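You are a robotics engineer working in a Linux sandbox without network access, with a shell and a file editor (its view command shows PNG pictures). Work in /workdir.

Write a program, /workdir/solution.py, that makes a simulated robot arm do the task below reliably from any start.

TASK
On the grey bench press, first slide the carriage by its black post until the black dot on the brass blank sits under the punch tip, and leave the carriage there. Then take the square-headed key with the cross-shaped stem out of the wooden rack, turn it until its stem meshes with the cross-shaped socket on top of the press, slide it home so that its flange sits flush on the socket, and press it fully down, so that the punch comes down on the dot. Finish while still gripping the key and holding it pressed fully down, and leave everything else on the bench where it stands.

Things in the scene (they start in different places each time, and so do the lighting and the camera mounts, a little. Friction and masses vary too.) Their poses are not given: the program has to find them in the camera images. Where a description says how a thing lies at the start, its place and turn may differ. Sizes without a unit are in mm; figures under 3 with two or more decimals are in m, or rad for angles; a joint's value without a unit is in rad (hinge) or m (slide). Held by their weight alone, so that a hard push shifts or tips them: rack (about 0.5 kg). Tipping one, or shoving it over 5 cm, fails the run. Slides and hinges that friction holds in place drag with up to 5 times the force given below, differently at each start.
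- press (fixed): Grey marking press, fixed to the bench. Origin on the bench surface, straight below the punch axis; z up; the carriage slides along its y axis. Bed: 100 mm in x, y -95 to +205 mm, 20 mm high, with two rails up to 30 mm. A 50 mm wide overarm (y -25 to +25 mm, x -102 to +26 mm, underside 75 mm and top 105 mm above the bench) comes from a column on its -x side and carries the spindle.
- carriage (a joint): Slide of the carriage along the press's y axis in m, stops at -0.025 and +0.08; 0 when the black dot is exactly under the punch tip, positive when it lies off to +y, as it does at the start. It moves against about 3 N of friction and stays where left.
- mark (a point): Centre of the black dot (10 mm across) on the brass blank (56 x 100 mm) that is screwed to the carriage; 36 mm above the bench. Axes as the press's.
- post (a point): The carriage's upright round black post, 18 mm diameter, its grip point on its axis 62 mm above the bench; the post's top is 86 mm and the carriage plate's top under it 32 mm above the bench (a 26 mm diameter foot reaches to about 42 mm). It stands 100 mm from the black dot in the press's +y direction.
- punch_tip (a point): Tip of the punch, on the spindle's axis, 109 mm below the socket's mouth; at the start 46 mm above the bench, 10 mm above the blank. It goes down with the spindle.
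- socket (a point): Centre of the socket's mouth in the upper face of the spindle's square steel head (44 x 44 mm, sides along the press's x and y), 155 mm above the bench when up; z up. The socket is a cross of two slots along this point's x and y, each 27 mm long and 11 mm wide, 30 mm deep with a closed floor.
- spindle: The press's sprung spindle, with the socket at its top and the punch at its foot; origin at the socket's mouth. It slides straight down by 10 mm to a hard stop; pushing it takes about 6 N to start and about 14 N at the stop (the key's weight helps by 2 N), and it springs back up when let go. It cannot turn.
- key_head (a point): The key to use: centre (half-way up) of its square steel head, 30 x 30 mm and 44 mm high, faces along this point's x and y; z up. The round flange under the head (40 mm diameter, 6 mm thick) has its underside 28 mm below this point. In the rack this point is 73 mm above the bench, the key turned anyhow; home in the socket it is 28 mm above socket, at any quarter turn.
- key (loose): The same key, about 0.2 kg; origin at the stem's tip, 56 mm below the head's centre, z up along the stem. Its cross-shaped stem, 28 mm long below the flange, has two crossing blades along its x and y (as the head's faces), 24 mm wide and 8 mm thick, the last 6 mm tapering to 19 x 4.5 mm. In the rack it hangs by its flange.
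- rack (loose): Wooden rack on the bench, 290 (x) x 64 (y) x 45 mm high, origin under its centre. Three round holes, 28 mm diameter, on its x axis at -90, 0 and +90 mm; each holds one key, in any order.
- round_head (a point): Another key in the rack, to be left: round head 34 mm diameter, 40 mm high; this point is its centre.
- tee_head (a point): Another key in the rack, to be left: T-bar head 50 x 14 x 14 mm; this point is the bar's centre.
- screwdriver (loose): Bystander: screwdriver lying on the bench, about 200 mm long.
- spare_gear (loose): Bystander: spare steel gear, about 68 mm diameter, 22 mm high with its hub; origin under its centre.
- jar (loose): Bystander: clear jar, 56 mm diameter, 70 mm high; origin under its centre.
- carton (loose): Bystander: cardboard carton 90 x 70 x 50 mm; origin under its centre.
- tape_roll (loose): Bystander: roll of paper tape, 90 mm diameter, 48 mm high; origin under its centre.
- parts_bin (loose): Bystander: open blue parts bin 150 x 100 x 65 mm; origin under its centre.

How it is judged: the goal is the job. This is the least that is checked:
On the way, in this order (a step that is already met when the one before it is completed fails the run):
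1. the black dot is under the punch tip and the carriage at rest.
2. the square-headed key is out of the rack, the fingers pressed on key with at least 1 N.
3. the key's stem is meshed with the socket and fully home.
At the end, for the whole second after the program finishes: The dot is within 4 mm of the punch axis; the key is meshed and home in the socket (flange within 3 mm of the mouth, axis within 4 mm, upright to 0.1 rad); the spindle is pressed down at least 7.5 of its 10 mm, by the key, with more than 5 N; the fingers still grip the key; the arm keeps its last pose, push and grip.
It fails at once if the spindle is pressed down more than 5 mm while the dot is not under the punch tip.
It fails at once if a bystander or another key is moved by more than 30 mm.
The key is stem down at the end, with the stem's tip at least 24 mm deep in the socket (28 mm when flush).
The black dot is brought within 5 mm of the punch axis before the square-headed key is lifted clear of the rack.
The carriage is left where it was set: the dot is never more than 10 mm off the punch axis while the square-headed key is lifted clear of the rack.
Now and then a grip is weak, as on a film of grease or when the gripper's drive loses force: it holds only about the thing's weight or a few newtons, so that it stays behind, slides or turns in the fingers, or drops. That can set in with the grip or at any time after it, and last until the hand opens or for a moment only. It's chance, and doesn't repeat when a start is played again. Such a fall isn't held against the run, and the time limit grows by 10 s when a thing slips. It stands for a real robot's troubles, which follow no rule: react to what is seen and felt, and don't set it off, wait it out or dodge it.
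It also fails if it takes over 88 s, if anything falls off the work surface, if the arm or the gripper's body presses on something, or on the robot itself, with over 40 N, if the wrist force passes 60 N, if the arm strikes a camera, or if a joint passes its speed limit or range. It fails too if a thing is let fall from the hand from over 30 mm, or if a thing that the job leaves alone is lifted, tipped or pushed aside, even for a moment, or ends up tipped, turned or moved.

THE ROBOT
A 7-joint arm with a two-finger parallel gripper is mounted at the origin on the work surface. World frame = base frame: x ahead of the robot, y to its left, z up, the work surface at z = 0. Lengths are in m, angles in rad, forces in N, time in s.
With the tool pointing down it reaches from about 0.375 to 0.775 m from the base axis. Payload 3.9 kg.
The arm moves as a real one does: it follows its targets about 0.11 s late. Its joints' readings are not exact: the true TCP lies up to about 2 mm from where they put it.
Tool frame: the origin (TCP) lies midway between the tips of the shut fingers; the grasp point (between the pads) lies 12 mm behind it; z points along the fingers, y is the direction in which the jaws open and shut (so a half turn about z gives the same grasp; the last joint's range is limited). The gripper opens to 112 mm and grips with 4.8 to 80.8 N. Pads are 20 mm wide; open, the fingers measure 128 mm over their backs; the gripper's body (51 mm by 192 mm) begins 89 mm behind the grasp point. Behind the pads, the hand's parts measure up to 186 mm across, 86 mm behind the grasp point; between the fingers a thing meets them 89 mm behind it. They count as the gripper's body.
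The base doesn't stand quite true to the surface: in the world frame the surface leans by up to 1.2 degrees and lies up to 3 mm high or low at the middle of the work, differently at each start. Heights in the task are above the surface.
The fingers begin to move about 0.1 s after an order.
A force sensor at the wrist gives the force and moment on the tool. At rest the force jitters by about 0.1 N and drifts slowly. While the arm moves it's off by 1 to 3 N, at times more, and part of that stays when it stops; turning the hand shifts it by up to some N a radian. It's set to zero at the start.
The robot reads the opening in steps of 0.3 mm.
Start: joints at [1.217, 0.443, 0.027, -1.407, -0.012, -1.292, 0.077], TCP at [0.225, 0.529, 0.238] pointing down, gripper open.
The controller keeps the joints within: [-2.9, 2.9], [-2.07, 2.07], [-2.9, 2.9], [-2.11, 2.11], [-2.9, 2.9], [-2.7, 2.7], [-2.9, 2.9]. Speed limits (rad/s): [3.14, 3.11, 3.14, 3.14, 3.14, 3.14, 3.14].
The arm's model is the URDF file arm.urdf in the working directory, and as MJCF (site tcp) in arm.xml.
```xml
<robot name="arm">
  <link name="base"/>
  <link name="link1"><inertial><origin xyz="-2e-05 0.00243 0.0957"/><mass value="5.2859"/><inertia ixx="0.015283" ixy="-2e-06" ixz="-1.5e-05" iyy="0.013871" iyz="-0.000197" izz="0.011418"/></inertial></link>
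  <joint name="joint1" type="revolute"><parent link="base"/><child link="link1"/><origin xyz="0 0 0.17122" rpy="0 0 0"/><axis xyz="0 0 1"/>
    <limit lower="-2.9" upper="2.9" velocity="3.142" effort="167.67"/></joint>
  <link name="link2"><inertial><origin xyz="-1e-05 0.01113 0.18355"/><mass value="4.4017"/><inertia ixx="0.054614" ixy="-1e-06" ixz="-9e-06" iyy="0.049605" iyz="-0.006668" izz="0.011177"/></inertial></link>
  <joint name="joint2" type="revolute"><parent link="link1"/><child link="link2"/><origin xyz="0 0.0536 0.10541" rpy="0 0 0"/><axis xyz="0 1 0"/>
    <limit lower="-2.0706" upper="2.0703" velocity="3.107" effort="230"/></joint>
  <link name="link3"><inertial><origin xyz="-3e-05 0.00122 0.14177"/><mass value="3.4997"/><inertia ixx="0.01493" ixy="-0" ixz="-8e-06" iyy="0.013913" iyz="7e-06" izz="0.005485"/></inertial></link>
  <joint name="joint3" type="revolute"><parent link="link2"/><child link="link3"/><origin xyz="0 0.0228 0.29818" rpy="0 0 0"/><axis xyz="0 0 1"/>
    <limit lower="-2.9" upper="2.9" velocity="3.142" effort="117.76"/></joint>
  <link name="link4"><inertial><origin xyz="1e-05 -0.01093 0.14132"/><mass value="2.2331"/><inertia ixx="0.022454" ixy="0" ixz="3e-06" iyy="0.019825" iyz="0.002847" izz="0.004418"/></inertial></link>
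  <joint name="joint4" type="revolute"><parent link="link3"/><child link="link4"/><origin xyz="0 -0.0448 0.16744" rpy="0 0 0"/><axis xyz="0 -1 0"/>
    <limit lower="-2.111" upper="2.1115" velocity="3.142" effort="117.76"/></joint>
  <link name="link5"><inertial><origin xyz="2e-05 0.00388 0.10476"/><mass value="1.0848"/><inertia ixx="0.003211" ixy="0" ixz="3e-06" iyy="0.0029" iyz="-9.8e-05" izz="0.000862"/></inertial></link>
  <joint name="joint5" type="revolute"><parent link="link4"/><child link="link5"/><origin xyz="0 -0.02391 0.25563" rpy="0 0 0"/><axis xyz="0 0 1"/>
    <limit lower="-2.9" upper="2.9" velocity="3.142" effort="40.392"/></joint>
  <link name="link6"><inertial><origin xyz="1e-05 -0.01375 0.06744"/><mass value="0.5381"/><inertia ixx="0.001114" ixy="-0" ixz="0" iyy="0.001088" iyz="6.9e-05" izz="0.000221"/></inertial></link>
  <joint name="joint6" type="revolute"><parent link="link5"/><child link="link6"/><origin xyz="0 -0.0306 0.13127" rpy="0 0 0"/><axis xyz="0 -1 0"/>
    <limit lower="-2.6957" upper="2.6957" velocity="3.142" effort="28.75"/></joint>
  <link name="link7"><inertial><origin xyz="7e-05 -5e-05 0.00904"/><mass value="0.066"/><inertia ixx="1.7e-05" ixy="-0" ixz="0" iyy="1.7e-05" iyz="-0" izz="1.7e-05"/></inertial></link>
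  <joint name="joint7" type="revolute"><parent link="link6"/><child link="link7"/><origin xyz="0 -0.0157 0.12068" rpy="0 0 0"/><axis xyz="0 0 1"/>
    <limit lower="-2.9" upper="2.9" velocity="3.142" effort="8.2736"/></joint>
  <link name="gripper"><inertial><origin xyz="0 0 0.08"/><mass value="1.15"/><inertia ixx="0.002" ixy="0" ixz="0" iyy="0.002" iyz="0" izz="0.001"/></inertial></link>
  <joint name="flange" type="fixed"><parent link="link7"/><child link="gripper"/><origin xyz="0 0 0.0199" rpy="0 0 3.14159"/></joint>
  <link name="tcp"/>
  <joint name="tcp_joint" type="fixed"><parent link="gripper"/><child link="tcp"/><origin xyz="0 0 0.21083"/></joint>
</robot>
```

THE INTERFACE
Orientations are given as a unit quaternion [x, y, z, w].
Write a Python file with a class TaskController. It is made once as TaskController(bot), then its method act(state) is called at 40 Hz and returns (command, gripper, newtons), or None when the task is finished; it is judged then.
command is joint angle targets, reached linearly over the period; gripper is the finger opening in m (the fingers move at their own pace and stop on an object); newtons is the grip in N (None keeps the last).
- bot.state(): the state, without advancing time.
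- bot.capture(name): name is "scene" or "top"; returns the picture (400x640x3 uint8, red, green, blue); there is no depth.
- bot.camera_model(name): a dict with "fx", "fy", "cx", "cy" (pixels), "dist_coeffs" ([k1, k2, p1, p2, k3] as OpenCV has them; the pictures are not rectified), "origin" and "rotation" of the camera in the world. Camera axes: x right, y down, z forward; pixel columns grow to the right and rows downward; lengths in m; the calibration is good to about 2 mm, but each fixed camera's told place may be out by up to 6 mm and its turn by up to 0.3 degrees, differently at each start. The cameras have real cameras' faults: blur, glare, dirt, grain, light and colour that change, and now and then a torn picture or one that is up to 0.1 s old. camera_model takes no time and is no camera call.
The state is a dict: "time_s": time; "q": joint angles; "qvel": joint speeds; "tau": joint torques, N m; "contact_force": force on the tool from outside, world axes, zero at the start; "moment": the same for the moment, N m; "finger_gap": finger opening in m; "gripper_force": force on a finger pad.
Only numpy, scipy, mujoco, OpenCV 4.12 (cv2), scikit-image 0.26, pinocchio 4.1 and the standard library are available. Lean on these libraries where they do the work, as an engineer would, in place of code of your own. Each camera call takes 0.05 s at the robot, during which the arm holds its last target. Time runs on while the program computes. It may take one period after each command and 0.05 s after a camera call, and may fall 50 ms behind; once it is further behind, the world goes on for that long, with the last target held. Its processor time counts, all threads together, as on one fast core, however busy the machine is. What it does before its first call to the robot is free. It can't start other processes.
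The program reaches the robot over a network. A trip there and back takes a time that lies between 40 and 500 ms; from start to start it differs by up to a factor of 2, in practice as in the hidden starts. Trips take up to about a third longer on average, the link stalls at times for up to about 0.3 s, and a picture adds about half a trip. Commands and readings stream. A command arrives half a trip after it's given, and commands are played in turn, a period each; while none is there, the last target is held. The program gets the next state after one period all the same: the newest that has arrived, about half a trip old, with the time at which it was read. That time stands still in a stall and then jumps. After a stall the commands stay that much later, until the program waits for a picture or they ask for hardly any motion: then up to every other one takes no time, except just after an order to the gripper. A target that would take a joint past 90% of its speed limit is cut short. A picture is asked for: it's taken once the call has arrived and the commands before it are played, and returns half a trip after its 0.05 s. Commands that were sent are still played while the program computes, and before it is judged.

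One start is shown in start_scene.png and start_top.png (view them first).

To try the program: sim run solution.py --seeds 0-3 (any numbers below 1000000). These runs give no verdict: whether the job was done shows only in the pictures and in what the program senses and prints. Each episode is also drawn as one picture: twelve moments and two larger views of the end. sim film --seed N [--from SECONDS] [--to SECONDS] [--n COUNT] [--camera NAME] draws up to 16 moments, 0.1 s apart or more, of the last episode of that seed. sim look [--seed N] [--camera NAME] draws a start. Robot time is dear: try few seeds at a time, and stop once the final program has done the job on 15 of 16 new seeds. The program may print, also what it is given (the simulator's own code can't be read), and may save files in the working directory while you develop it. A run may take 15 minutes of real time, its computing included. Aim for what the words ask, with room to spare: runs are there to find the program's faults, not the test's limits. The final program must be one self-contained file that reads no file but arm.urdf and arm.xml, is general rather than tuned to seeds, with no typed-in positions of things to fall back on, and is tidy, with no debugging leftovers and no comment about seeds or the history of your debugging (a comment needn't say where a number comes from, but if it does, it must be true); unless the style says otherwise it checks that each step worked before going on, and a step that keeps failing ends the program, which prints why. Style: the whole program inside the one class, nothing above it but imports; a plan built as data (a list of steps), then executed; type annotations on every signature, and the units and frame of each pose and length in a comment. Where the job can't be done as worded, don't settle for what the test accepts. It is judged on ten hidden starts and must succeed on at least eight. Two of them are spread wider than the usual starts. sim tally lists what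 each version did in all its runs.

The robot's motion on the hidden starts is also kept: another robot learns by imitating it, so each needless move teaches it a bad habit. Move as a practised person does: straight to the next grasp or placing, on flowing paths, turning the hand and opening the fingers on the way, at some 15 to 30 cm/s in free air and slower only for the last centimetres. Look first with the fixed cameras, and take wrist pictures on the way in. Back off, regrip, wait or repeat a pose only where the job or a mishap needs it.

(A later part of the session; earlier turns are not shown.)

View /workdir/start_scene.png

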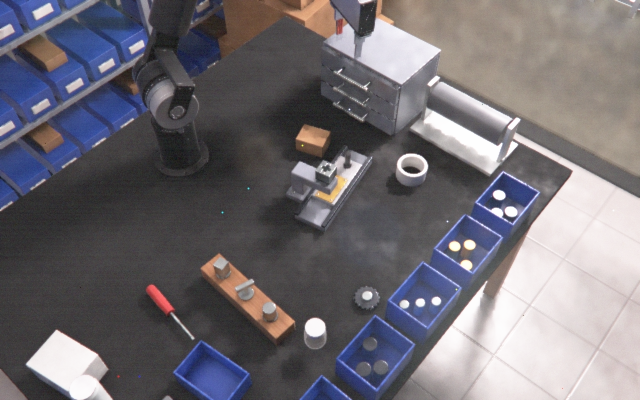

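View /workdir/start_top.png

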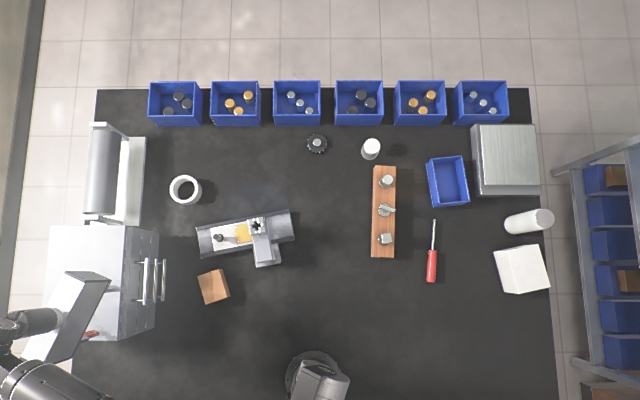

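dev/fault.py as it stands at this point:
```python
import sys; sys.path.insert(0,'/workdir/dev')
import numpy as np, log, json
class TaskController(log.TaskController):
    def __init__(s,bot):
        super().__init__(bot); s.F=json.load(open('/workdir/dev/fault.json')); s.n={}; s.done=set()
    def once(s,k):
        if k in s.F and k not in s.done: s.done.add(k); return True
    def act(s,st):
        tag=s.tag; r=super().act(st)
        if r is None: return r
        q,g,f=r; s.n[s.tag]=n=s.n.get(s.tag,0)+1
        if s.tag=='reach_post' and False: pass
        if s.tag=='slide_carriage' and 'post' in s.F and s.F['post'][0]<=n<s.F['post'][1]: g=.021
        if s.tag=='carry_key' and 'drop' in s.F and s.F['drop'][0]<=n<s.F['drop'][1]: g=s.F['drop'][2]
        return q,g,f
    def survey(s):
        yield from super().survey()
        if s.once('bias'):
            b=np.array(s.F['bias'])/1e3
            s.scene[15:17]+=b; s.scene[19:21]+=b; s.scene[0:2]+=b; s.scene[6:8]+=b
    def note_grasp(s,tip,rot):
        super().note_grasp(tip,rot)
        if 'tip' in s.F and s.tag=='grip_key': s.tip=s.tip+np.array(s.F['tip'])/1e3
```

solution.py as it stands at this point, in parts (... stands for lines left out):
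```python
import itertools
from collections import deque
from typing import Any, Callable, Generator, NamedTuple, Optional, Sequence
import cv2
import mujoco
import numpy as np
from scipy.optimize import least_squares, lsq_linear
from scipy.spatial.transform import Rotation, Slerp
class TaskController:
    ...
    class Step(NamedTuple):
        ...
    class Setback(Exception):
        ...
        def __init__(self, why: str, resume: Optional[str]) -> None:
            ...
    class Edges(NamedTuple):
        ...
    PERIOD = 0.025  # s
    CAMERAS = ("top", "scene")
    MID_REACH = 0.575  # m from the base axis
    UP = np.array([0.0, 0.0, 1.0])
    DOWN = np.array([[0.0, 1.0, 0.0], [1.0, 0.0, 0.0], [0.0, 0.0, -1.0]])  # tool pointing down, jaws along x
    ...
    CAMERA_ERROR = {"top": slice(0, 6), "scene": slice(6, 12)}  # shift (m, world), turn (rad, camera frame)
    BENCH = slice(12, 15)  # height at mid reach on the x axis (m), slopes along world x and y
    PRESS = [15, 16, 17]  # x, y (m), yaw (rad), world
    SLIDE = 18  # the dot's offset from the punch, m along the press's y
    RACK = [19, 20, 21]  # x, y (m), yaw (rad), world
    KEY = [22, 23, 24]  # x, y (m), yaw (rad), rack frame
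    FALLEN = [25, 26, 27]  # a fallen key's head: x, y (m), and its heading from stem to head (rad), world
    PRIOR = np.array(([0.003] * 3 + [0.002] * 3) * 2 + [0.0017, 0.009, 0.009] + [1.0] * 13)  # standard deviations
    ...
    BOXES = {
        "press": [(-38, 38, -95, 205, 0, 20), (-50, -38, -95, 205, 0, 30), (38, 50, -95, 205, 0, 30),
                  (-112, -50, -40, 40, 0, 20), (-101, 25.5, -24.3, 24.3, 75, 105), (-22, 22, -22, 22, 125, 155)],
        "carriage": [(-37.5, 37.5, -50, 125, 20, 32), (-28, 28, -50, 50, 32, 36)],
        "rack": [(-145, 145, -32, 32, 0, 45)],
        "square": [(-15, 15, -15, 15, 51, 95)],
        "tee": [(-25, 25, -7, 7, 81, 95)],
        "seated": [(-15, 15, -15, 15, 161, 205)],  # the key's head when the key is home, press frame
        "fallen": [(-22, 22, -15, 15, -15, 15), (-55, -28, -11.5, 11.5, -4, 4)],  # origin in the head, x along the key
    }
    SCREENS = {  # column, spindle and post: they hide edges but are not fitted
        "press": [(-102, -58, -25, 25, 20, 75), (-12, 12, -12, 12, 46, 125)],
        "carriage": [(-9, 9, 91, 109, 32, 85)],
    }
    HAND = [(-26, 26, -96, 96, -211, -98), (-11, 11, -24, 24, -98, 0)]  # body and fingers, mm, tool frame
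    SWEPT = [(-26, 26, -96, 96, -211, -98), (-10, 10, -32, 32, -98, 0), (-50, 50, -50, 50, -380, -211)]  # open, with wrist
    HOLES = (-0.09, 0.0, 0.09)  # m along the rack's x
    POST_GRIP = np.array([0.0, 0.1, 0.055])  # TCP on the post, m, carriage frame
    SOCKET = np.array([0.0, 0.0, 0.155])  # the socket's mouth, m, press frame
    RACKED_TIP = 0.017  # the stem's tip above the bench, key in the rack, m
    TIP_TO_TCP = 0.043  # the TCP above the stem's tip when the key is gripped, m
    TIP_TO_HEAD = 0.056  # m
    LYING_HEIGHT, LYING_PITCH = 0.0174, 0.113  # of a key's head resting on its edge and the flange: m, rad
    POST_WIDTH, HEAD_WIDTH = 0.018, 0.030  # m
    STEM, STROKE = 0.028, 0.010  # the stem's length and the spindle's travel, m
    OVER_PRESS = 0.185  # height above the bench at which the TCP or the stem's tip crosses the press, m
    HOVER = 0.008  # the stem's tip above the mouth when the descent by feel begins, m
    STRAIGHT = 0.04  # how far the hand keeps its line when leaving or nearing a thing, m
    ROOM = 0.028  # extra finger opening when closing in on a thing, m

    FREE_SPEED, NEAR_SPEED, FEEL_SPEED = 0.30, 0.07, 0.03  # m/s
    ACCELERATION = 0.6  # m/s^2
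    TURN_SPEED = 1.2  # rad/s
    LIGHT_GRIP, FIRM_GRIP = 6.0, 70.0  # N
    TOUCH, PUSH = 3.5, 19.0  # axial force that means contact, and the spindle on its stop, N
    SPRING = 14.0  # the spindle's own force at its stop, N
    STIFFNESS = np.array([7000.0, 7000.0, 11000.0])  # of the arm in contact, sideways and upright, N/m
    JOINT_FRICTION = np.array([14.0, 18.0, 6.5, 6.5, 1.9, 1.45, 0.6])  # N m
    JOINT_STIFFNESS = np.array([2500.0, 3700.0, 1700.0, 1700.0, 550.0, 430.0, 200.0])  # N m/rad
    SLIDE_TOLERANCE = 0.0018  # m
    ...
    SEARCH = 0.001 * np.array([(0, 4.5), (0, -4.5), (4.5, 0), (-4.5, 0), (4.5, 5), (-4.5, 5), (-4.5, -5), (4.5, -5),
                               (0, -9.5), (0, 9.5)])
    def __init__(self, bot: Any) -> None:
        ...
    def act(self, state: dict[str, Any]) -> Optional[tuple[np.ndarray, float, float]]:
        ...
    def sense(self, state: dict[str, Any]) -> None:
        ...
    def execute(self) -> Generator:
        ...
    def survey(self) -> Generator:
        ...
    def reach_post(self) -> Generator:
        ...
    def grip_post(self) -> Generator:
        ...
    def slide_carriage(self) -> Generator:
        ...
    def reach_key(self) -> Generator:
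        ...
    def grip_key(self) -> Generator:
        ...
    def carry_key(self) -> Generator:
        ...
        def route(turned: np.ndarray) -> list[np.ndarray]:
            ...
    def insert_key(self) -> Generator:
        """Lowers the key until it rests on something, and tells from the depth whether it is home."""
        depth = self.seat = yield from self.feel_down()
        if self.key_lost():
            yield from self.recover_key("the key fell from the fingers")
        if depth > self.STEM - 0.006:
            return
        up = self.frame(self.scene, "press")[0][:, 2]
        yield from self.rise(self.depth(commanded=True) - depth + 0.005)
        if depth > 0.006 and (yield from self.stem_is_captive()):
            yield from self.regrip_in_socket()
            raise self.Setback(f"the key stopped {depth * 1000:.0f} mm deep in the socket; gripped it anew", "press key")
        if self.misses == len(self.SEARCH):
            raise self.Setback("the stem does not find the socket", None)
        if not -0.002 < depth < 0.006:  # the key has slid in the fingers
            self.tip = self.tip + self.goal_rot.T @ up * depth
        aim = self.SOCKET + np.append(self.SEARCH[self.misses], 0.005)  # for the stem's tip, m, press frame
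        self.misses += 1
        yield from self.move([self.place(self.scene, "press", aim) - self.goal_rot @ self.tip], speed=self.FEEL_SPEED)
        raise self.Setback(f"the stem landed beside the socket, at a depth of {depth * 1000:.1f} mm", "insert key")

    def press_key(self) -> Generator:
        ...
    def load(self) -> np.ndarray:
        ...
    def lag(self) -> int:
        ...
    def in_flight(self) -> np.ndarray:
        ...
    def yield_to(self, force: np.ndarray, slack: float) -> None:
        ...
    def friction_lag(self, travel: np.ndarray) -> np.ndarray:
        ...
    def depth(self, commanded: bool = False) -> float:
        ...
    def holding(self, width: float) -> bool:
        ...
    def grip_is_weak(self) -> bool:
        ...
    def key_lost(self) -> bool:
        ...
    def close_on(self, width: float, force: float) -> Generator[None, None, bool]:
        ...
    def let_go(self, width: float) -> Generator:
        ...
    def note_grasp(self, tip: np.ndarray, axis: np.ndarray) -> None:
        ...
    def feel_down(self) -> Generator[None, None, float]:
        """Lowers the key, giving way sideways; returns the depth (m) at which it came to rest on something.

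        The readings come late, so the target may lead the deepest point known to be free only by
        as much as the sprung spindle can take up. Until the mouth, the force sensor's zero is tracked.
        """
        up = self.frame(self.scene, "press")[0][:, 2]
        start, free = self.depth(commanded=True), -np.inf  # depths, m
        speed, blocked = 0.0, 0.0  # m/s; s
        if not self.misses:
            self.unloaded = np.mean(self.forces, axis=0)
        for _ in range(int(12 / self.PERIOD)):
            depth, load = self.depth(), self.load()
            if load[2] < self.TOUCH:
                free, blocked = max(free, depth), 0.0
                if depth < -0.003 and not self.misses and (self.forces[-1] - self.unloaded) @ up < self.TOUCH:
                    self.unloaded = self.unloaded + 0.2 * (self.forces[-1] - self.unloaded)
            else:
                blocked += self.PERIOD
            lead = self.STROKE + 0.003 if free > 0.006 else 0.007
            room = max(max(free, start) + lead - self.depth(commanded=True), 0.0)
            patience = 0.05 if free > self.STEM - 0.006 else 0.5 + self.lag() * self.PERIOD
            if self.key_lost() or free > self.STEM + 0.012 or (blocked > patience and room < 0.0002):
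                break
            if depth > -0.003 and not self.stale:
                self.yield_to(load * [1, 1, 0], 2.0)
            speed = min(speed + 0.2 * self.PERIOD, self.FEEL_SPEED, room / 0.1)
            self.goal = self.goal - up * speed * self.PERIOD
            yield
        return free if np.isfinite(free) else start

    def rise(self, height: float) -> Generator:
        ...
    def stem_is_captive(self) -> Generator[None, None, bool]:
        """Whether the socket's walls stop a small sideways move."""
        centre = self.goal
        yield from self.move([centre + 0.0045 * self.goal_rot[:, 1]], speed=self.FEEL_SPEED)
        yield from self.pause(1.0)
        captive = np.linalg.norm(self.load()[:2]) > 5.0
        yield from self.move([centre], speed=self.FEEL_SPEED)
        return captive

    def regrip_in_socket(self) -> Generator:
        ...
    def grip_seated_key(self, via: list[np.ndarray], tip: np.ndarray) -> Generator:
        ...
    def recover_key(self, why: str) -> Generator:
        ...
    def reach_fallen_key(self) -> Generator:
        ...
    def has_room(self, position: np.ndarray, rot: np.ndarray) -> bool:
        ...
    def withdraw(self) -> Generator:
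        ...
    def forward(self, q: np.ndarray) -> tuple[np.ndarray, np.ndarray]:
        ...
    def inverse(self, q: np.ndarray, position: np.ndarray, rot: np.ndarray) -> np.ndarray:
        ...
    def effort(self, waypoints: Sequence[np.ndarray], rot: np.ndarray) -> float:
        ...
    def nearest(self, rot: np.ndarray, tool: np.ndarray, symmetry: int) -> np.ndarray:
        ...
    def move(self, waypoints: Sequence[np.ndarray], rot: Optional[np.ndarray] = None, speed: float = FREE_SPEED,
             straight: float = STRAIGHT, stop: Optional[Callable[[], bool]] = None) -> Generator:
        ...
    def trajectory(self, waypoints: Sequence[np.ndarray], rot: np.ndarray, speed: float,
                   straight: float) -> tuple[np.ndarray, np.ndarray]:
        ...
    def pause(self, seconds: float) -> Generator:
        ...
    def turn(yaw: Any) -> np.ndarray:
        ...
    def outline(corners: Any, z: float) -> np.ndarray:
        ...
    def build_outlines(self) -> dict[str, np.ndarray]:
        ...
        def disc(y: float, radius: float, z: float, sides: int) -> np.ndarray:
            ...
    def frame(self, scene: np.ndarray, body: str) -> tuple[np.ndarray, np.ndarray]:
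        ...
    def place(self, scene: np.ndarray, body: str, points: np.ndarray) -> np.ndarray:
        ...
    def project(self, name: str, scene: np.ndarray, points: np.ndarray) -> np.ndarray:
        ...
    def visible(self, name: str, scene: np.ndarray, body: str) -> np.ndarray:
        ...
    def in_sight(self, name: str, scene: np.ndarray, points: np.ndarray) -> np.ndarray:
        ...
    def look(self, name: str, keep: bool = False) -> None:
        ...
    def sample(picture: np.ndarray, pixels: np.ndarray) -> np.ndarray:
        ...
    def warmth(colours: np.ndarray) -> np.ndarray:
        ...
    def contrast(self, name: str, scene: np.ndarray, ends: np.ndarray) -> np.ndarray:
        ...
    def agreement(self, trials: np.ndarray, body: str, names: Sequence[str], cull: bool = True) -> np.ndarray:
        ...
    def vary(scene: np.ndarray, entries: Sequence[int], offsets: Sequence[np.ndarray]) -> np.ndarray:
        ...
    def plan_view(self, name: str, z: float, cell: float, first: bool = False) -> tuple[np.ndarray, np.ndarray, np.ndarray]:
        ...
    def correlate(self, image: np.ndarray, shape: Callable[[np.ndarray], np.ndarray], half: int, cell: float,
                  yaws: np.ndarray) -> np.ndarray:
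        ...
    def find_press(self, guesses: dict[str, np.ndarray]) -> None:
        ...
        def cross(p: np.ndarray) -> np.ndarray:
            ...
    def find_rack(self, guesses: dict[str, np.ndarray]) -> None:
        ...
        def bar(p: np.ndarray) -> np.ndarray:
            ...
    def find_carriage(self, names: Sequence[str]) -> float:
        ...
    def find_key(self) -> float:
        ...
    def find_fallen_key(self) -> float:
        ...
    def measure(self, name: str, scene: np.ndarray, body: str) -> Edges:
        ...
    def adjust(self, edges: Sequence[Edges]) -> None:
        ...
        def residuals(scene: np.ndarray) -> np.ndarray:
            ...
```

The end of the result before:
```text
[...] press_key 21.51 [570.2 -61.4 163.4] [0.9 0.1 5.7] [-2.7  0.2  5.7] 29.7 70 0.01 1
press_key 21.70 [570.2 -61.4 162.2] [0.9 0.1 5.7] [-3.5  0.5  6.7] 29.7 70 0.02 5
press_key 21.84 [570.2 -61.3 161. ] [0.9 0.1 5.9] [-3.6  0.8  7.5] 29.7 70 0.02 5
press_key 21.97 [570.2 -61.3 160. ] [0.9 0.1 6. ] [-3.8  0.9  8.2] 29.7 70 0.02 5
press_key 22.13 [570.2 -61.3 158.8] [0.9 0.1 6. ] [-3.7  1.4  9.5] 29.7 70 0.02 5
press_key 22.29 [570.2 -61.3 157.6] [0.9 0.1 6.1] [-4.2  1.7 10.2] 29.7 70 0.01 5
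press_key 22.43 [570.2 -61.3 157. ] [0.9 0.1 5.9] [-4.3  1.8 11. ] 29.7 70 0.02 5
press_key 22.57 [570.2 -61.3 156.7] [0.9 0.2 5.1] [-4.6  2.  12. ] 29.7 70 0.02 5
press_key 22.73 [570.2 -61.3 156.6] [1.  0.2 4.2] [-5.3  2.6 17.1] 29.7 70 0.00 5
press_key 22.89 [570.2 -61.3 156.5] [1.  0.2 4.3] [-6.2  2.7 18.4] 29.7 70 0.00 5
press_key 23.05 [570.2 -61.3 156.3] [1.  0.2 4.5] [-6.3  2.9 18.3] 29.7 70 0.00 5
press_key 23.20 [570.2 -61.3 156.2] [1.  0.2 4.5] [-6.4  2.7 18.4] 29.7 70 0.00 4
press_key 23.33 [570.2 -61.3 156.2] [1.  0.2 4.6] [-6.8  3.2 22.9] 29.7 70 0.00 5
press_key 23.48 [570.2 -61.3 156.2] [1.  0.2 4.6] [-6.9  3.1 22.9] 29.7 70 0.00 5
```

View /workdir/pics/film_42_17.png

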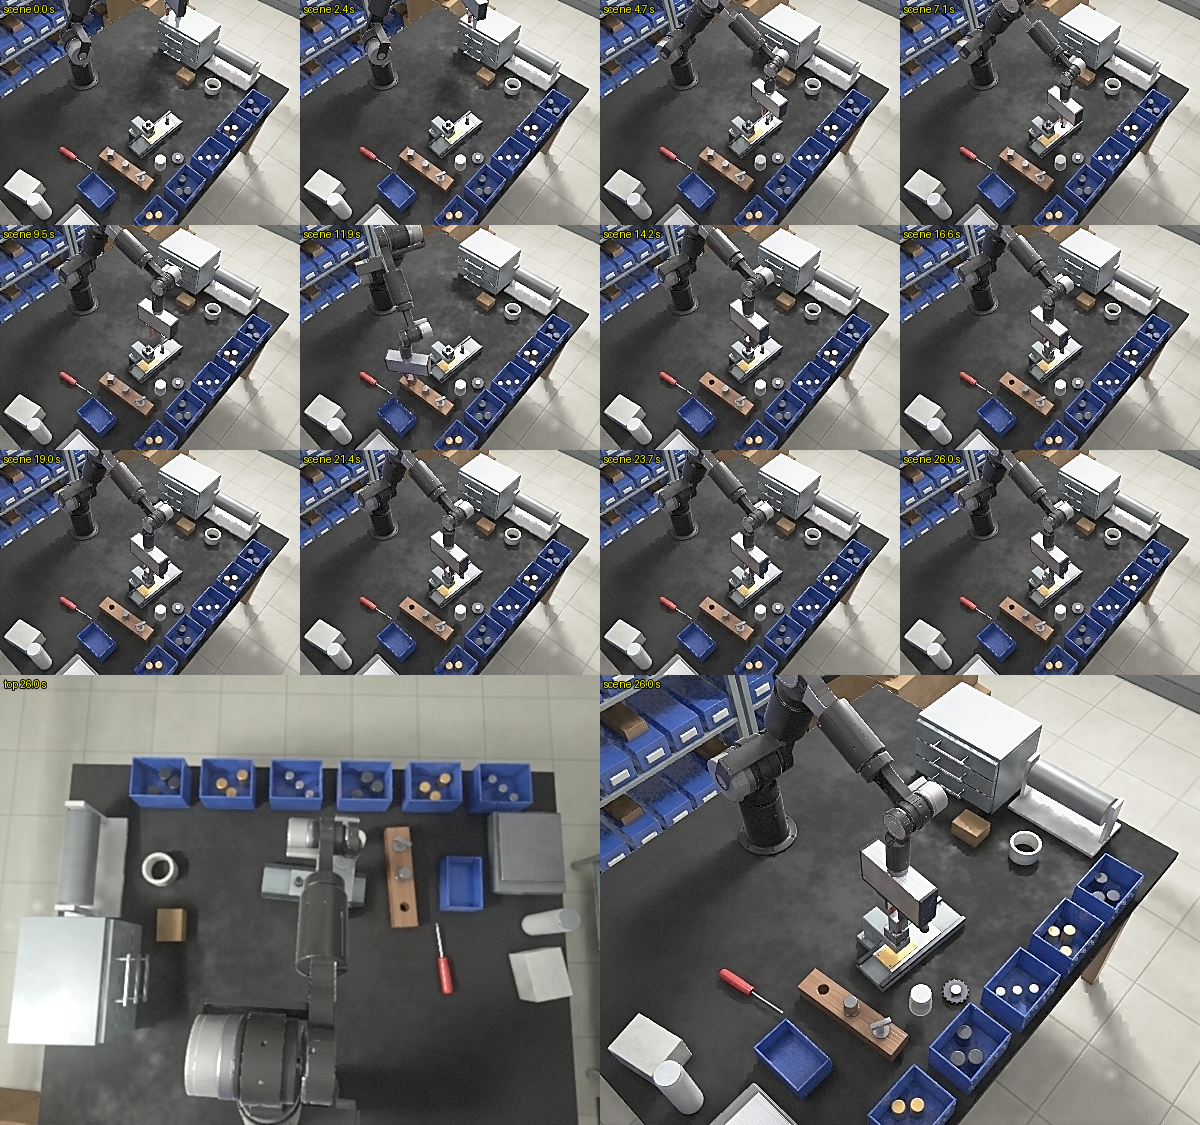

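```bash
cd /workdir && python - <<'E'
s=open('dev/fault.py').read()
s=s.replace("        return q,g,f","        if s.tag=='insert_key' and 'drop2' in s.F and s.F['drop2'][0]<=n<s.F['drop2'][1]: g=s.F['drop2'][2]\n        return q,g,f")
s=s.replace("        if s.once('bias'):","        if s.once('slide'): s.scene[18]+=s.F['slide']/1e3\n        if s.once('bias'):")
open('dev/fault.py','w').write(s)
E
echo '{"slide":4.0,"drop2":[16,30,0.032]}' > dev/fault.json; sim run dev/fault.py --seeds 19-19
echo '{"slide":-3.0,"tip":[0,0,12]}' > dev/fault.json; sim run dev/fault.py --seeds 20-20
```

```text
seed 19: ran (52.33 s, 0.56 s of it while the program computed)
  peaks (forces smoothed over 0.04 s; joint_speed as a share of its limit): {'wrist_N': 16.49, 'joint_speed': 0.21}
  printed:
      carriage ('top', 'scene') 38.5
      id 1799219270188164702 [ 428.1  150.6 -304.7   42.4  536.4 -187.1  -53.8    0.4    0.3 -547.8    0.     0.     0. ]
      touch [ 2.4 -0.7]
      carriage ['scene'] -2.5
      carriage ('top', 'scene') -2.5
    The dot is -1.2 mm off the punch.
    17.5 s, insert key: the stem landed beside the socket, at a depth of 0.6 mm
    22.0 s, insert key: the stem landed beside the socket, at a depth of 1.4 mm
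    25.0 s, insert key: the stem landed beside the socket, at a depth of 1.4 mm
    27.8 s, insert key: the stem landed beside the socket, at a depth of 1.4 mm
    31.4 s, insert key: the stem landed beside the socket, at a depth of 1.7 mm
    34.2 s, insert key: the stem landed beside the socket, at a depth of 1.2 mm
    37.7 s, insert key: the stem landed beside the socket, at a depth of 1.4 mm
    41.6 s, insert key: the stem landed beside the socket, at a depth of 1.4 mm
    44.4 s, insert key: the stem landed beside the socket, at a depth of 1.0 mm
    47.5 s, insert key: the stem landed beside the socket, at a depth of 0.7 mm
    49.9 s, insert key: the stem does not find the socket
    Giving up at 'insert key': the stem does not find the socket
      survey 0.0s 0N | reach_post 2.5s 4N | grip_post 1.0s 16N | slide_carriage 1.6s 16N | reach_key 3.6s 10N | grip_key 0.8s 3N | carry_key 2.8s 4N | insert_key 35.7s 16N lag 20
      rack moved [array([ 1. , -0.5, -3. ]), array([0., 0., 0.])] carriage -2.5
seed 19 drawn, picture: /workdir/pics/film_43_19.png
1 run
seed 20: ran (23.48 s, 0.5 s of it while the program computed)
  peaks (forces smoothed over 0.04 s; joint_speed as a share of its limit): {'wrist_N': 28.11, 'joint_speed': 0.33}
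  printed:
      carriage ('top', 'scene') 43.0
      id 1799219534396813865 [ 540.1  -29.2   11.9   40.   393.6 -315.8   58.2  -89.8    0.2  321.7    0.     0.     0. ]
      touch [0.8 0. ]
      carriage ['scene'] 3.25
      carriage ('top', 'scene') 3.25
    8.0 s, slide carriage: the post slipped; the dot is 3.3 mm off the punch
      touch [0.9 0. ]
      carriage ['scene'] 1.5
    The dot is 0.9 mm off the punch.
      insert: 2.8s maxlat [1.8 0.6 9.9] shift [0.6 0.6]
    Done: the stem's tip is 47.0 mm below the raised socket's mouth, pressed with 25 N.
      survey 0.0s 0N | reach_post 3.1s 3N | grip_post 1.7s 13N | slide_carriage 3.4s 31N | reach_key 3.6s 15N | grip_key 0.8s 4N | carry_key 2.9s 5N | insert_key 2.8s 8N | press_key 0.6s 24N lag 16
      rack moved [array([ 0.5, -0.5, -3. ]), array([-0.5,  0.5,  0. ])] carriage 1.0
seed 20 drawn, picture: /workdir/pics/film_44_20.png
1 run
```

```bash
cd /workdir/dev && OMP_NUM_THREADS=1 python - <<'E'
import pickle,numpy as np
np.set_printoptions(suppress=True,linewidth=200,precision=1)
d=pickle.load(open('../data/x_1799219270188164702.pkl','rb'));L=d['log']
k=0
for i,l in enumerate(L):
    if l['tag']=='insert_key':
        k+=1
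        if (k<70 and k%3==0) or (k%10==0 and k<600): print(k,'%.2f'%l['time_s'],l['p']*1e3,(l['pm']-l['p'])*1e3,np.array(l['contact_force'])-l['un'],np.array(l['moment'])*10,'%.1f %.0f'%(l['finger_gap']*1e3,l['gripper_force']))
E
cd ..; sim film --seed 19 --from 13 --to 20 --n 8 --camera scene
```

```text
3 14.25 [429.4 148.5 205.7] [ 2.9 -7.7 19.2] [ 0.3 -0.2  0.3] [0.2 0.1 0.1] 29.7 70
6 14.32 [429.4 148.5 203.8] [ 1.7 -3.7 19.5] [-0.4 -0.3  0.9] [0.3 0.4 0. ] 29.7 70
9 14.40 [429.4 148.5 201.6] [ 0.9 -0.6 17.5] [-0.  -0.4  0.4] [ 0.7  0.2 -0. ] 29.7 70
10 14.43 [429.4 148.5 201.1] [ 0.7 -0.3 16.3] [-0.4 -0.1 -0.1] [0.4 0.3 0. ] 29.7 70
12 14.47 [429.4 148.5 200.4] [ 0.4 -0.2 13.9] [ 0.4  0.4 -0.5] [0.1 0.1 0.1] 29.7 70
15 14.55 [429.4 148.5 199.8] [-0.1 -0.3  9.7] [-0.1  0.1 -0.7] [-0.   0.1 -0.1] 29.7 70
18 14.62 [429.4 148.5 199.6] [-0.1 -0.3  7.9] [0.1 0.1 0.1] [ 0.   0.1 -0.1] 29.7 70
20 14.68 [429.4 148.5 199.5] [ 0.  -0.3  6.9] [ 0.2 -0.1  0.3] [-0.  -0.1  0. ] 29.7 70
21 14.71 [429.4 148.5 199.4] [ 0.1 -0.2  6.6] [ 0.  -0.   0.1] [ 0.  -0.1 -0.1] 29.7 70
24 14.77 [429.4 148.5 198.5] [ 0.2 -0.2  6.1] [ 0.2 -0.   0.5] [ 0.1 -0.1 -0.1] 29.7 70
27 14.79 [429.5 148.5 197.6] [ 0.2 -0.2  6.3] [ 0.  -0.   0.3] [ 0.1 -0.   0.1] 29.7 70
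30 14.89 [429.5 148.5 197. ] [-0.  -0.2  4.2] [-0.2  0.3 -0.2] [ 0.   0.1 -0. ] 29.7 70
33 15.01 [429.5 148.5 195.5] [-0.  -0.3  4.3] [ 0.1  0.1 -0.4] [ 0. -0.  0.] 29.7 70
36 15.07 [429.5 148.5 193.9] [ 0.1 -0.2  5.8] [ 0.2 -0.   1.5] [-0.1  0.1 -0. ] 31.4 0
39 15.15 [429.5 148.5 193.2] [ 0.4 -0.1  6.5] [0.5 0.2 1.4] [-0.1 -0.1 -0. ] 32.0 0
40 15.18 [429.5 148.5 193. ] [ 0.4 -0.1  6.4] [0.  0.2 1.5] [-0.   0.  -0.1] 32.0 0
42 15.22 [429.5 148.5 192.6] [ 0.3 -0.1  6.3] [-0.3  0.   1.6] [-0.1  0.1 -0. ] 32.0 0
45 15.30 [429.5 148.5 191.8] [ 0.1 -0.2  6.1] [-0.  -0.   1.1] [-0.2  0.1  0. ] 32.0 0
48 15.30 [429.5 148.5 191.3] [ 0.1 -0.2  6.6] [-0.  -0.   1.1] [-0.2  0.1  0. ] 32.0 0
50 15.30 [429.5 148.5 191.1] [ 0.1 -0.2  6.8] [-0.  -0.   1.1] [-0.2  0.1  0. ] 32.0 0
51 15.30 [429.5 148.5 191. ] [ 0.1 -0.2  6.8] [-0.  -0.   1.1] [-0.2  0.1  0. ] 32.0 0
54 15.30 [429.5 148.5 190.9] [ 0.1 -0.2  6.9] [-0.  -0.   1.1] [-0.2  0.1  0. ] 32.0 0
57 15.61 [429.5 148.5 190.9] [0.3 0.2 2.9] [ 0.3 -1.4  7.8] [-3.1  0.1 -0.1] 29.4 70
60 15.68 [429.5 148.5 190.9] [0.3 0.3 2.7] [-0.1 -1.4  8.4] [-3.3  0.3 -0.1] 29.4 70
63 15.75 [429.5 148.5 190.9] [0.3 0.3 2.7] [-0.1 -1.6  8.4] [-3.2  0.7 -0.1] 29.4 70
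66 15.81 [429.5 148.5 190.9] [0.3 0.3 2.5] [-0.4 -1.3  8.4] [-3.2  1.2 -0.1] 29.4 70
69 15.88 [429.5 148.5 190.9] [0.3 0.3 2. ] [-0.6 -1.5  8.8] [-3.3  1.3 -0.1] 29.4 70
70 15.89 [429.5 148.5 190.9] [0.3 0.3 1.9] [-0.4 -1.3  9.1] [-3.3  1.  -0.1] 29.4 70
80 16.17 [429.5 148.5 190.9] [0.3 0.3 0.7] [-0.5 -1.5  9.4] [-3.4  1.2 -0.1] 29.4 70
90 16.42 [429.5 148.5 190.9] [0.3 0.3 0.7] [-0.5 -1.5  9.6] [-3.5  1.4 -0.1] 29.4 70
100 16.65 [429.5 148.5 194.2] [ 0.3  0.3 -2.6] [-0.6 -1.6  9.8] [-3.5  1.4  0. ] 29.4 70
110 16.93 [429.4 148.5 202.9] [  0.3   0.4 -11.3] [-0.6 -1.3  9.7] [-3.4  1.3 -0. ] 29.4 70
120 17.18 [429.4 148.5 204.1] [-0.1  0.2 -7.7] [1.1 0.4 5.6] [ 0.3 -3.   0. ] 29.4 70
130 17.43 [430.7 152.6 203.5] [-2.  -4.2 -2.1] [-0.3 -0.1 -0.5] [ 0.  -0.2 -0. ] 29.1 70
140 17.68 [430.8 152.8 200.1] [-0.9 -3.4  4.5] [ 0.1 -0.5 -1.2] [-0.5  0.1 -0.1] 29.1 70
150 17.93 [430.8 152.8 196.5] [-1.2 -1.3  9.1] [-1.  -7.5 -0.3] [-21.2   3.1  -0. ] 29.4 70
160 18.17 [430.8 152.8 196.2] [-0.7 -1.1  6.9] [-2.4 -9.1  0.5] [-24.9   7.7   0.1] 29.4 70
170 18.43 [430.8 152.8 194.9] [-0.8 -1.1  6.8] [-2.8 -9.2  1.3] [-25.2   8.1   0.1] 29.4 70
180 18.68 [430.6 152.2 194.3] [-0.6 -0.5  6.6] [-2.9 -9.4  1.1] [-25.9   7.9  -0. ] 29.4 70
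190 18.92 [430.5 151.7 193.3] [-0.5 -0.1  6.8] [-2.9 -9.2  1.3] [-25.8   7.9   0. ] 29.4 70
200 19.14 [430.4 151.6 192.5] [-0.7  0.   6.8] [-2.5 -9.   1.2] [-24.6   7.2   0.1] 29.4 70
210 19.41 [430.2 150.9 191.8] [-0.6  0.6  6.9] [-2.5 -8.7  1.4] [-24.2   7.6   0. ] 29.4 70
220 19.68 [430.1 150.6 191.1] [-0.6  0.9  6.8] [-2.4 -8.7  1. ] [-23.7   6.9  -0. ] 29.4 70
230 19.93 [430.  150.1 190.5] [-0.6  1.3  6.9] [-2.2 -8.6  1.3] [-22.9   6.8   0.1] 29.4 70
240 20.18 [429.9 149.7 190.1] [-0.5  1.7  6.8] [-3.2 -9.3  5.7] [-24.9   8.9  -0. ] 29.4 70
250 20.43 [429.7 149.3 190. ] [-0.4  2.1  6.3] [-2.4 -9.4  6.1] [-25.    6.4  -0.2] 29.4 70
260 20.68 [429.6 148.8 190. ] [-0.3  2.5  6. ] [-1.8 -9.5  6.1] [-25.2   4.9  -0.4] 29.4 70
270 20.91 [429.4 148.3 190. ] [-0.2  3.   5.8] [-1.2 -9.5  6.6] [-25.2   3.7  -0.4] 29.4 70
280 21.18 [429.4 148.1 192.1] [-0.2  3.2  3.6] [-0.7 -9.8  6.7] [-25.2   2.2  -0.5] 29.4 70
290 21.43 [429.3 148.1 202. ] [-0.2  3.2 -6.5] [-0.2 -9.6  6.5] [-25.1   1.5  -0.6] 29.4 70
300 21.67 [429.3 147.9 202.9] [-0.9  3.2 -4.6] [ 1.1 -5.  -1.2] [-13.6  -1.4  -0.4] 29.4 70
310 21.93 [428.1 144.2 203.4] [ 0.8  5.9 -0.6] [ 0.1 -1.5 -0.5] [-2.7  1.2 -0.1] 29.1 70
320 22.15 [428.1 144.2 197.9] [2.2 3.7 6.5] [ 0.3 -0.3 -0.6] [ 0.   0.2 -0. ] 29.1 70
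330 22.41 [428.1 144.2 196.1] [1.1 1.1 8.4] [1.5 3.3 0.6] [10.6 -3.4  0.1] 29.4 70
340 22.67 [428.2 144.5 194.3] [0.7 0.8 6.2] [1.6 4.9 0.7] [13.8 -4.5  0.2] 29.4 70
350 22.93 [428.3 144.8 192.4] [0.7 0.5 6.5] [1.9 5.1 0.9] [14.1 -4.3  0.1] 29.4 70
360 23.17 [428.4 145.  190.4] [1.  0.6 6.5] [0.5 6.7 5.8] [17.3 -0.1  0.1] 29.1 70
370 23.42 [428.5 145.3 190.1] [1.  0.3 5.3] [0.3 6.4 7.1] [16.4  0.3 -0. ] 29.4 70
380 23.67 [428.5 145.5 190.1] [1.1 0.2 4.2] [-0.1  6.6  7.8] [16.4  0.9 -0. ] 29.4 70
390 23.93 [428.6 145.8 190.1] [ 1.  -0.1  4. ] [-0.   6.3  8.1] [16.2  1.1 -0.1] 29.4 70
400 24.18 [428.7 146.  191.2] [ 1.  -0.3  2.8] [0.2 6.4 8.1] [16.4  0.5 -0.2] 29.4 70
410 24.38 [428.6 145.9 202. ] [ 1.  -0.2 -8.1] [0.4 6.6 8.1] [16.5  0.1  0. ] 29.4 70
420 24.68 [428.7 145.9 202.9] [ 0.7 -0.5 -5.3] [ 2.8  5.  -1.6] [13.3 -5.2 -0. ] 29.4 70
430 24.93 [433.5 147.1 203.4] [-4.8 -1.9 -3.5] [ 2.4  6.4 -1.1] [17.5 -6.2 -0. ] 29.1 70
440 25.18 [433.7 147.1 200.1] [-4.1 -1.6  1.6] [ 1.1  3.1 -1.2] [ 9.3 -2.4  0.2] 29.1 70
450 25.43 [433.8 147.2 193.9] [-3.2 -1.2  9.7] [-6.5  3.2  0.4] [ 8.4 18.2 -0. ] 29.1 70
460 25.68 [433.4 147.3 193.2] [-2.7 -1.1  7.7] [-8.8  3.1  1.3] [ 9.2 24.6 -0.1] 29.1 70
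470 25.88 [432.8 147.5 190.5] [-2.1 -1.3  6. ] [-10.    3.9   5.7] [10.5 26.4 -0. ] 29.1 70
480 26.18 [432.5 147.6 190. ] [-1.8 -1.4  5.1] [-9.6  4.3  6.9] [11.7 25.9  0. ] 29.1 70
490 26.43 [431.8 147.8 190. ] [-1.2 -1.6  3.5] [-9.4  4.7  8. ] [12.4 25.1  0.3] 29.1 70
500 26.68 [431.5 148.  190. ] [-0.9 -1.8  3.1] [-8.5  5.1  8.7] [12.8 23.3  0.5] 29.1 70
510 26.93 [431.3 148.1 192.1] [-0.7 -2.   0.8] [-7.9  5.2  8.9] [13.3 21.3  0.7] 29.1 70
520 27.18 [431.2 148.  202. ] [-0.7 -1.9 -9.3] [-7.8  5.3  9. ] [13.5 20.7  0.7] 29.1 70
530 27.42 [431.2 148.  203. ] [-0.8 -2.1 -5.8] [-3.3  3.7 -1.5] [9.4 8.6 0.4] 29.1 70
540 27.68 [425.8 149.6 203.4] [ 4.6 -3.4 -2.3] [-2.7  1.2 -0.9] [3.3 8.3 0.3] 29.1 70
550 27.93 [425.1 149.8 200.8] [ 5.5 -1.4  3.5] [ 0.5 -0.4 -0.4] [-0.1  0.4  0.1] 29.1 70
560 28.17 [425.2 149.9 196.1] [2.4 0.3 9.2] [ 4.  -1.5  0.5] [ -4.2 -10.4  -0.2] 29.4 70
570 28.43 [425.2 149.9 195.2] [2.2 0.2 6.3] [ 5.4 -2.   0.6] [ -5.5 -14.   -0.1] 29.4 70
580 28.67 [425.7 149.7 193.8] [1.7 0.4 6.8] [ 5.  -2.1  0.7] [ -5.4 -13.1  -0.2] 29.4 70
590 28.93 [425.8 149.7 192.7] [1.7 0.4 6.3] [ 5.2 -1.9  0.3] [ -5.8 -13.8  -0.2] 29.4 70
picture: /workdir/pics/part_0_19.png
```

```bash
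cd /workdir/dev && OMP_NUM_THREADS=1 python - <<'E'
import pickle,numpy as np
np.set_printoptions(suppress=True,linewidth=200,precision=1)
d=pickle.load(open('../data/x_1799219534396813865.pkl','rb'));L=d['log']
L=[l for l in L if l['tag'] in('insert_key','press_key')]
for l in L[60::2]: print(l['tag'],'%.2f'%l['time_s'],'%.1f %.1f'%(l['p'][2]*1e3,l['pm'][2]*1e3),np.array(l['contact_force'])-l['un'],'%.1f %.0f'%(l['finger_gap']*1e3,l['gripper_force']))
print(d['x'][12:15])
E
```

View /workdir/pics/part_0_19.png

```text
insert_key 19.26 192.6 201.7 [ 0.3  0.  -0.1] 29.7 70
insert_key 19.31 191.1 200.9 [ 0.1 -0.1 -0.3] 29.7 70
insert_key 19.38 189.6 199.9 [-0.1  0.2  0.7] 29.7 70
insert_key 19.39 188.4 199.6 [-0.4  0.   0.4] 29.7 70
insert_key 19.44 187.3 198.6 [-0.1  0.3  0.7] 29.7 70
insert_key 19.52 185.9 196.6 [-0.1  0.4  0.3] 29.7 70
insert_key 19.57 184.4 195.1 [0.3 0.  0.5] 29.7 70
insert_key 19.62 182.9 193.5 [-0.2 -0.2  0.2] 29.7 70
insert_key 19.68 181.4 191.8 [ 0.2 -0.2 -0.1] 29.7 70
insert_key 19.72 179.9 190.5 [ 0.   0.5 -0.6] 29.7 70
insert_key 19.76 178.4 189.3 [-0.1 -0.  -0.4] 29.7 70
insert_key 19.82 177.0 187.8 [-0.1 -0.1  0.5] 29.7 70
insert_key 19.87 175.6 186.6 [0.1 0.4 0.3] 29.7 70
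insert_key 19.92 174.3 185.2 [0.1 0.1 0.4] 29.7 70
insert_key 19.97 172.9 183.8 [ 0.4  0.4 -0.5] 29.7 70
insert_key 20.02 171.4 182.0 [0.4 0.3 0.3] 29.7 70
insert_key 20.05 170.1 181.3 [ 0.   0.1 -0.2] 29.7 70
insert_key 20.09 169.0 180.2 [-0.2 -0.1  0. ] 29.7 70
insert_key 20.18 167.5 178.3 [ 0.1 -0.2 -0.3] 29.7 70
insert_key 20.23 166.1 177.0 [0.2 0.1 0.1] 29.7 70
insert_key 20.27 164.7 175.6 [-0.2  0.6  0.1] 29.7 70
insert_key 20.32 163.4 174.5 [-1.6  0.1  5.8] 29.7 70
insert_key 20.37 162.6 173.5 [-1.3  0.   7.6] 29.7 70
insert_key 20.41 162.1 172.6 [-1.9  0.1  7.8] 29.7 70
insert_key 20.48 161.8 171.1 [-1.4  0.6  9.2] 29.7 70
insert_key 20.52 161.7 170.1 [-1.7  0.1  9.9] 29.7 70
press_key 20.56 161.7 169.1 [-2.2  0.2 10.5] 29.7 70
press_key 20.62 161.7 167.6 [-2.2  0.1 11.7] 29.7 70
press_key 20.67 161.7 166.4 [-2.5 -0.1 12.4] 29.7 70
press_key 20.72 161.7 165.2 [-2.6 -0.1 13.2] 29.7 70
press_key 20.77 161.7 164.5 [-3.6  1.2 23.1] 29.7 70
press_key 20.82 161.7 164.4 [-4.3  1.3 25.2] 29.7 70
press_key 20.88 161.7 164.5 [-4.3  1.  24.6] 29.7 70
press_key 20.93 161.7 164.4 [-3.8  0.9 24.7] 29.7 70
press_key 20.97 161.7 164.5 [-3.9  1.  24.6] 29.7 70
press_key 21.02 161.7 164.5 [-3.9  0.7 24.5] 29.7 70
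press_key 21.07 161.7 164.5 [-4.   0.8 24.7] 29.7 70
[ 0.  0. -0.]
```

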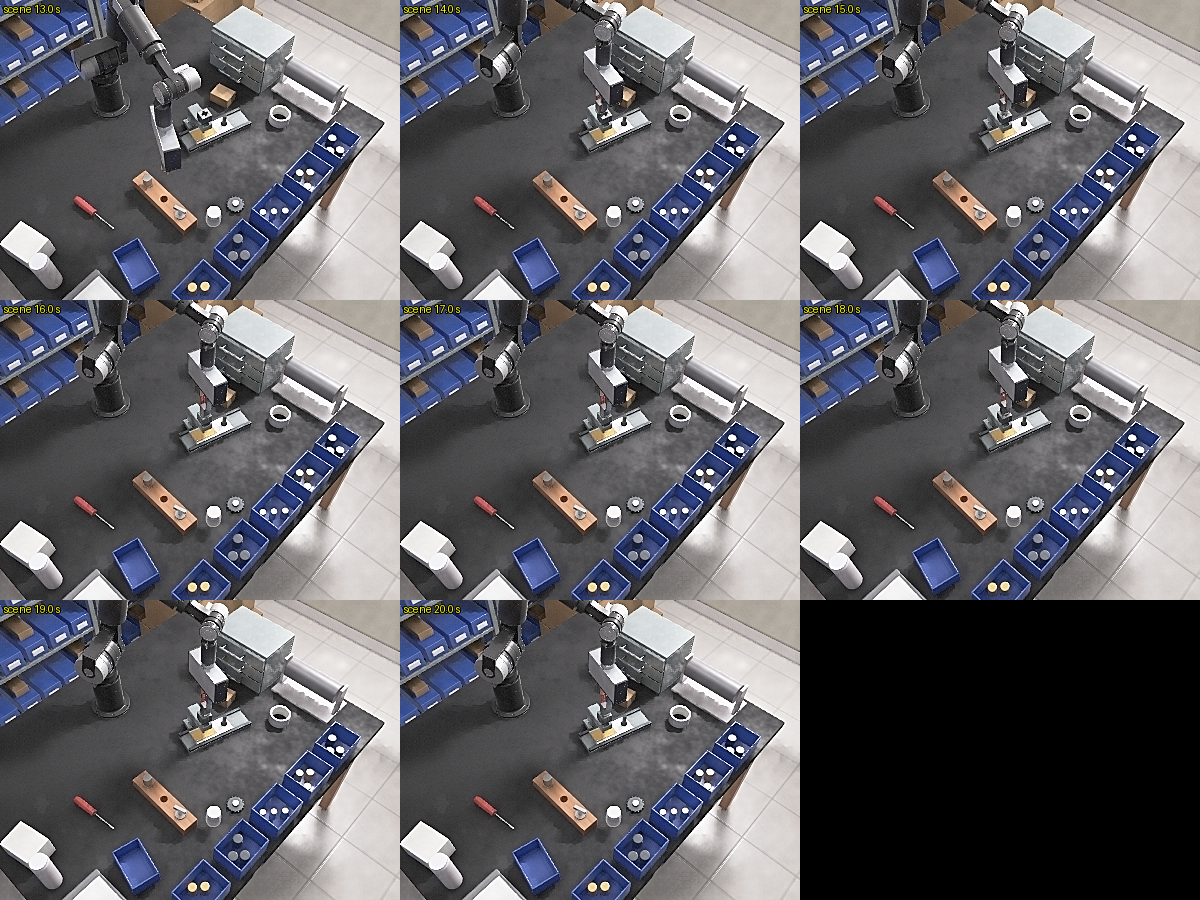

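```bash
cd /workdir && python - <<'E'
s=open('solution.py').read()
def r(a,b):
    global s
    assert s.count(a)==1,(a,s.count(a))
    s=s.replace(a,b)
r('''        yield from self.rise(self.depth(commanded=True) - depth + 0.005)
        if depth > 0.006 and (yield from self.stem_is_captive()):
            yield from self.regrip_in_socket()
            raise self.Setback(f"the key stopped {depth * 1000:.0f} mm deep in the socket; gripped it anew", "press key")
''','''        yield from self.rise(self.depth(commanded=True) - depth + 0.005 + np.clip(depth, 0.0, self.TAPER))
        slid = not -0.002 < depth < self.TAPER  # no miss ends at such a depth unless the key has slid in the fingers
        if (slid or not self.misses) and (yield from self.stem_is_captive()):
            yield from self.regrip_in_socket()
            raise self.Setback("the key slid down into the socket; gripped it anew", "press key")
''')
r('''        if not -0.002 < depth < 0.006:  # the key has slid in the fingers
''','''        if slid:
''')
r('''        centre = self.goal
        yield from self.move([centre + 0.0045 * self.goal_rot[:, 1]], speed=self.FEEL_SPEED)
        yield from self.pause(1.0)
        captive = np.linalg.norm(self.load()[:2]) > 5.0
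''','''        centre, across = self.goal, self.goal_rot[:, 1]
        yield from self.move([centre + 0.005 * across], speed=self.FEEL_SPEED)
        yield from self.pause(1.1)
        captive = (self.unloaded - np.mean(self.forces, axis=0)) @ across > 4.0
''')
r("    STEM, STROKE = 0.028, 0.010  # the stem's length and the spindle's travel, m","    STEM, TAPER, STROKE = 0.028, 0.006, 0.010  # the lengths of the stem and of its taper, the spindle's travel, m")
r("if free > 0.006 else 0.007","if free > self.TAPER else 0.007")
open('solution.py','w').write(s)
E
echo '{"drop2":[16,30,0.032]}' > dev/fault.json; sim run dev/fault.py --seeds 19-19
echo '{"drop2":[1,14,0.032]}' > dev/fault.json; sim run dev/fault.py --seeds 21-21
echo '{"tip":[5,0,0]}' > dev/fault.json; sim run dev/fault.py --seeds 22-22
```

```text
seed 19: ran (25.06 s, 0.53 s of it while the program computed)
  peaks (forces smoothed over 0.04 s; joint_speed as a share of its limit): {'wrist_N': 21.45, 'joint_speed': 0.21}
  printed:
      carriage ('top', 'scene') 38.5
      id 1799219717724913801 [ 428.1  150.6 -304.7   38.4  536.4 -187.1  -53.8    0.4    0.3 -547.8    0.     0.     0. ]
      touch [ 2.3 -0.7]
      carriage ['scene'] -0.25
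    The dot is -0.1 mm off the punch.
    20.0 s, insert key: the key slid down into the socket; gripped it anew
      insert: 6.2s maxlat [7.8 2.  8.9] shift [1.6 1.4]
    Done: the stem's tip is 38.1 mm below the raised socket's mouth, pressed with 20 N.
      survey 0.0s 0N | reach_post 2.5s 4N | grip_post 0.9s 16N | slide_carriage 1.6s 16N | reach_key 3.6s 10N | grip_key 0.8s 2N | carry_key 2.8s 4N | insert_key 6.2s 9N | press_key 2.7s 21N lag 19
      rack moved [array([ 0.5, -0.5, -3. ]), array([0. , 0.5, 0. ])] carriage 1.5
seed 19 drawn, picture: /workdir/pics/film_45_19.png
1 run
seed 21: ran (24.67 s, 0.4 s of it while the program computed)
  peaks (forces smoothed over 0.04 s; joint_speed as a share of its limit): {'wrist_N': 25.21, 'joint_speed': 0.31}
  printed:
      carriage ('top', 'scene') 54.0
      id 1799219839853137463 [ 596.5  154.3 -290.7   53.6  508.9 -118.5  135.2   89.5    1.3  -29.1    0.     0.     0. ]
      touch [-0.3  0.1]
      carriage ['scene'] 0.5
    The dot is 0.4 mm off the punch.
    19.7 s, insert key: the key slid down into the socket; gripped it anew
      insert: 6.0s maxlat [7.6 1.9 8.6] shift [1.4 2.7]
    Done: the stem's tip is 37.9 mm below the raised socket's mouth, pressed with 21 N.
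      survey 0.0s 0N | reach_post 3.0s 3N | grip_post 0.8s 19N | slide_carriage 1.9s 25N | reach_key 3.3s 16N | grip_key 0.8s 1N | carry_key 2.5s 4N | insert_key 6.0s 9N | press_key 2.6s 22N lag 17
      rack moved [array([0., 0., 0.]), array([-1.,  0.,  0.])] carriage 0.0
seed 21 drawn, picture: /workdir/pics/film_46_21.png
1 run
seed 22: ran (25.74 s, 0.73 s of it while the program computed)
  peaks (forces smoothed over 0.04 s; joint_speed as a share of its limit): {'wrist_N': 27.32, 'joint_speed': 0.33}
  printed:
      carriage ('top', 'scene') 45.5
      id 1799219964244134743 [ 547.    95.4  105.    45.4  566.9 -190.8 -135.9  -89.6    0.9 -131.3    0.     0.     0. ]
      touch [3.4 0.4]
      carriage ['scene'] -2.0
    6.9 s, slide carriage: the dot is -2.4 mm off the punch
      carriage ['scene'] -1.75
    The dot is -0.9 mm off the punch.
    20.6 s, insert key: the stem landed beside the socket, at a depth of 0.1 mm
      insert: 6.9s maxlat [ 3.9  0.8 10.6] shift [0.5 4.6]
    Done: the stem's tip is 38.2 mm below the raised socket's mouth, pressed with 23 N.
      survey 0.0s 0N | reach_post 2.8s 3N | grip_post 0.7s 18N | slide_carriage 4.3s 26N | reach_key 3.4s 20N | grip_key 0.7s 10N | carry_key 2.6s 10N | insert_key 6.9s 9N | press_key 0.6s 22N lag 14
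      rack moved [array([ 0.5, -0.5, -3. ]), array([ 0. ,  0.5, -3. ])] carriage 0.0
seed 22 drawn, picture: /workdir/pics/film_47_22.png
1 run
```

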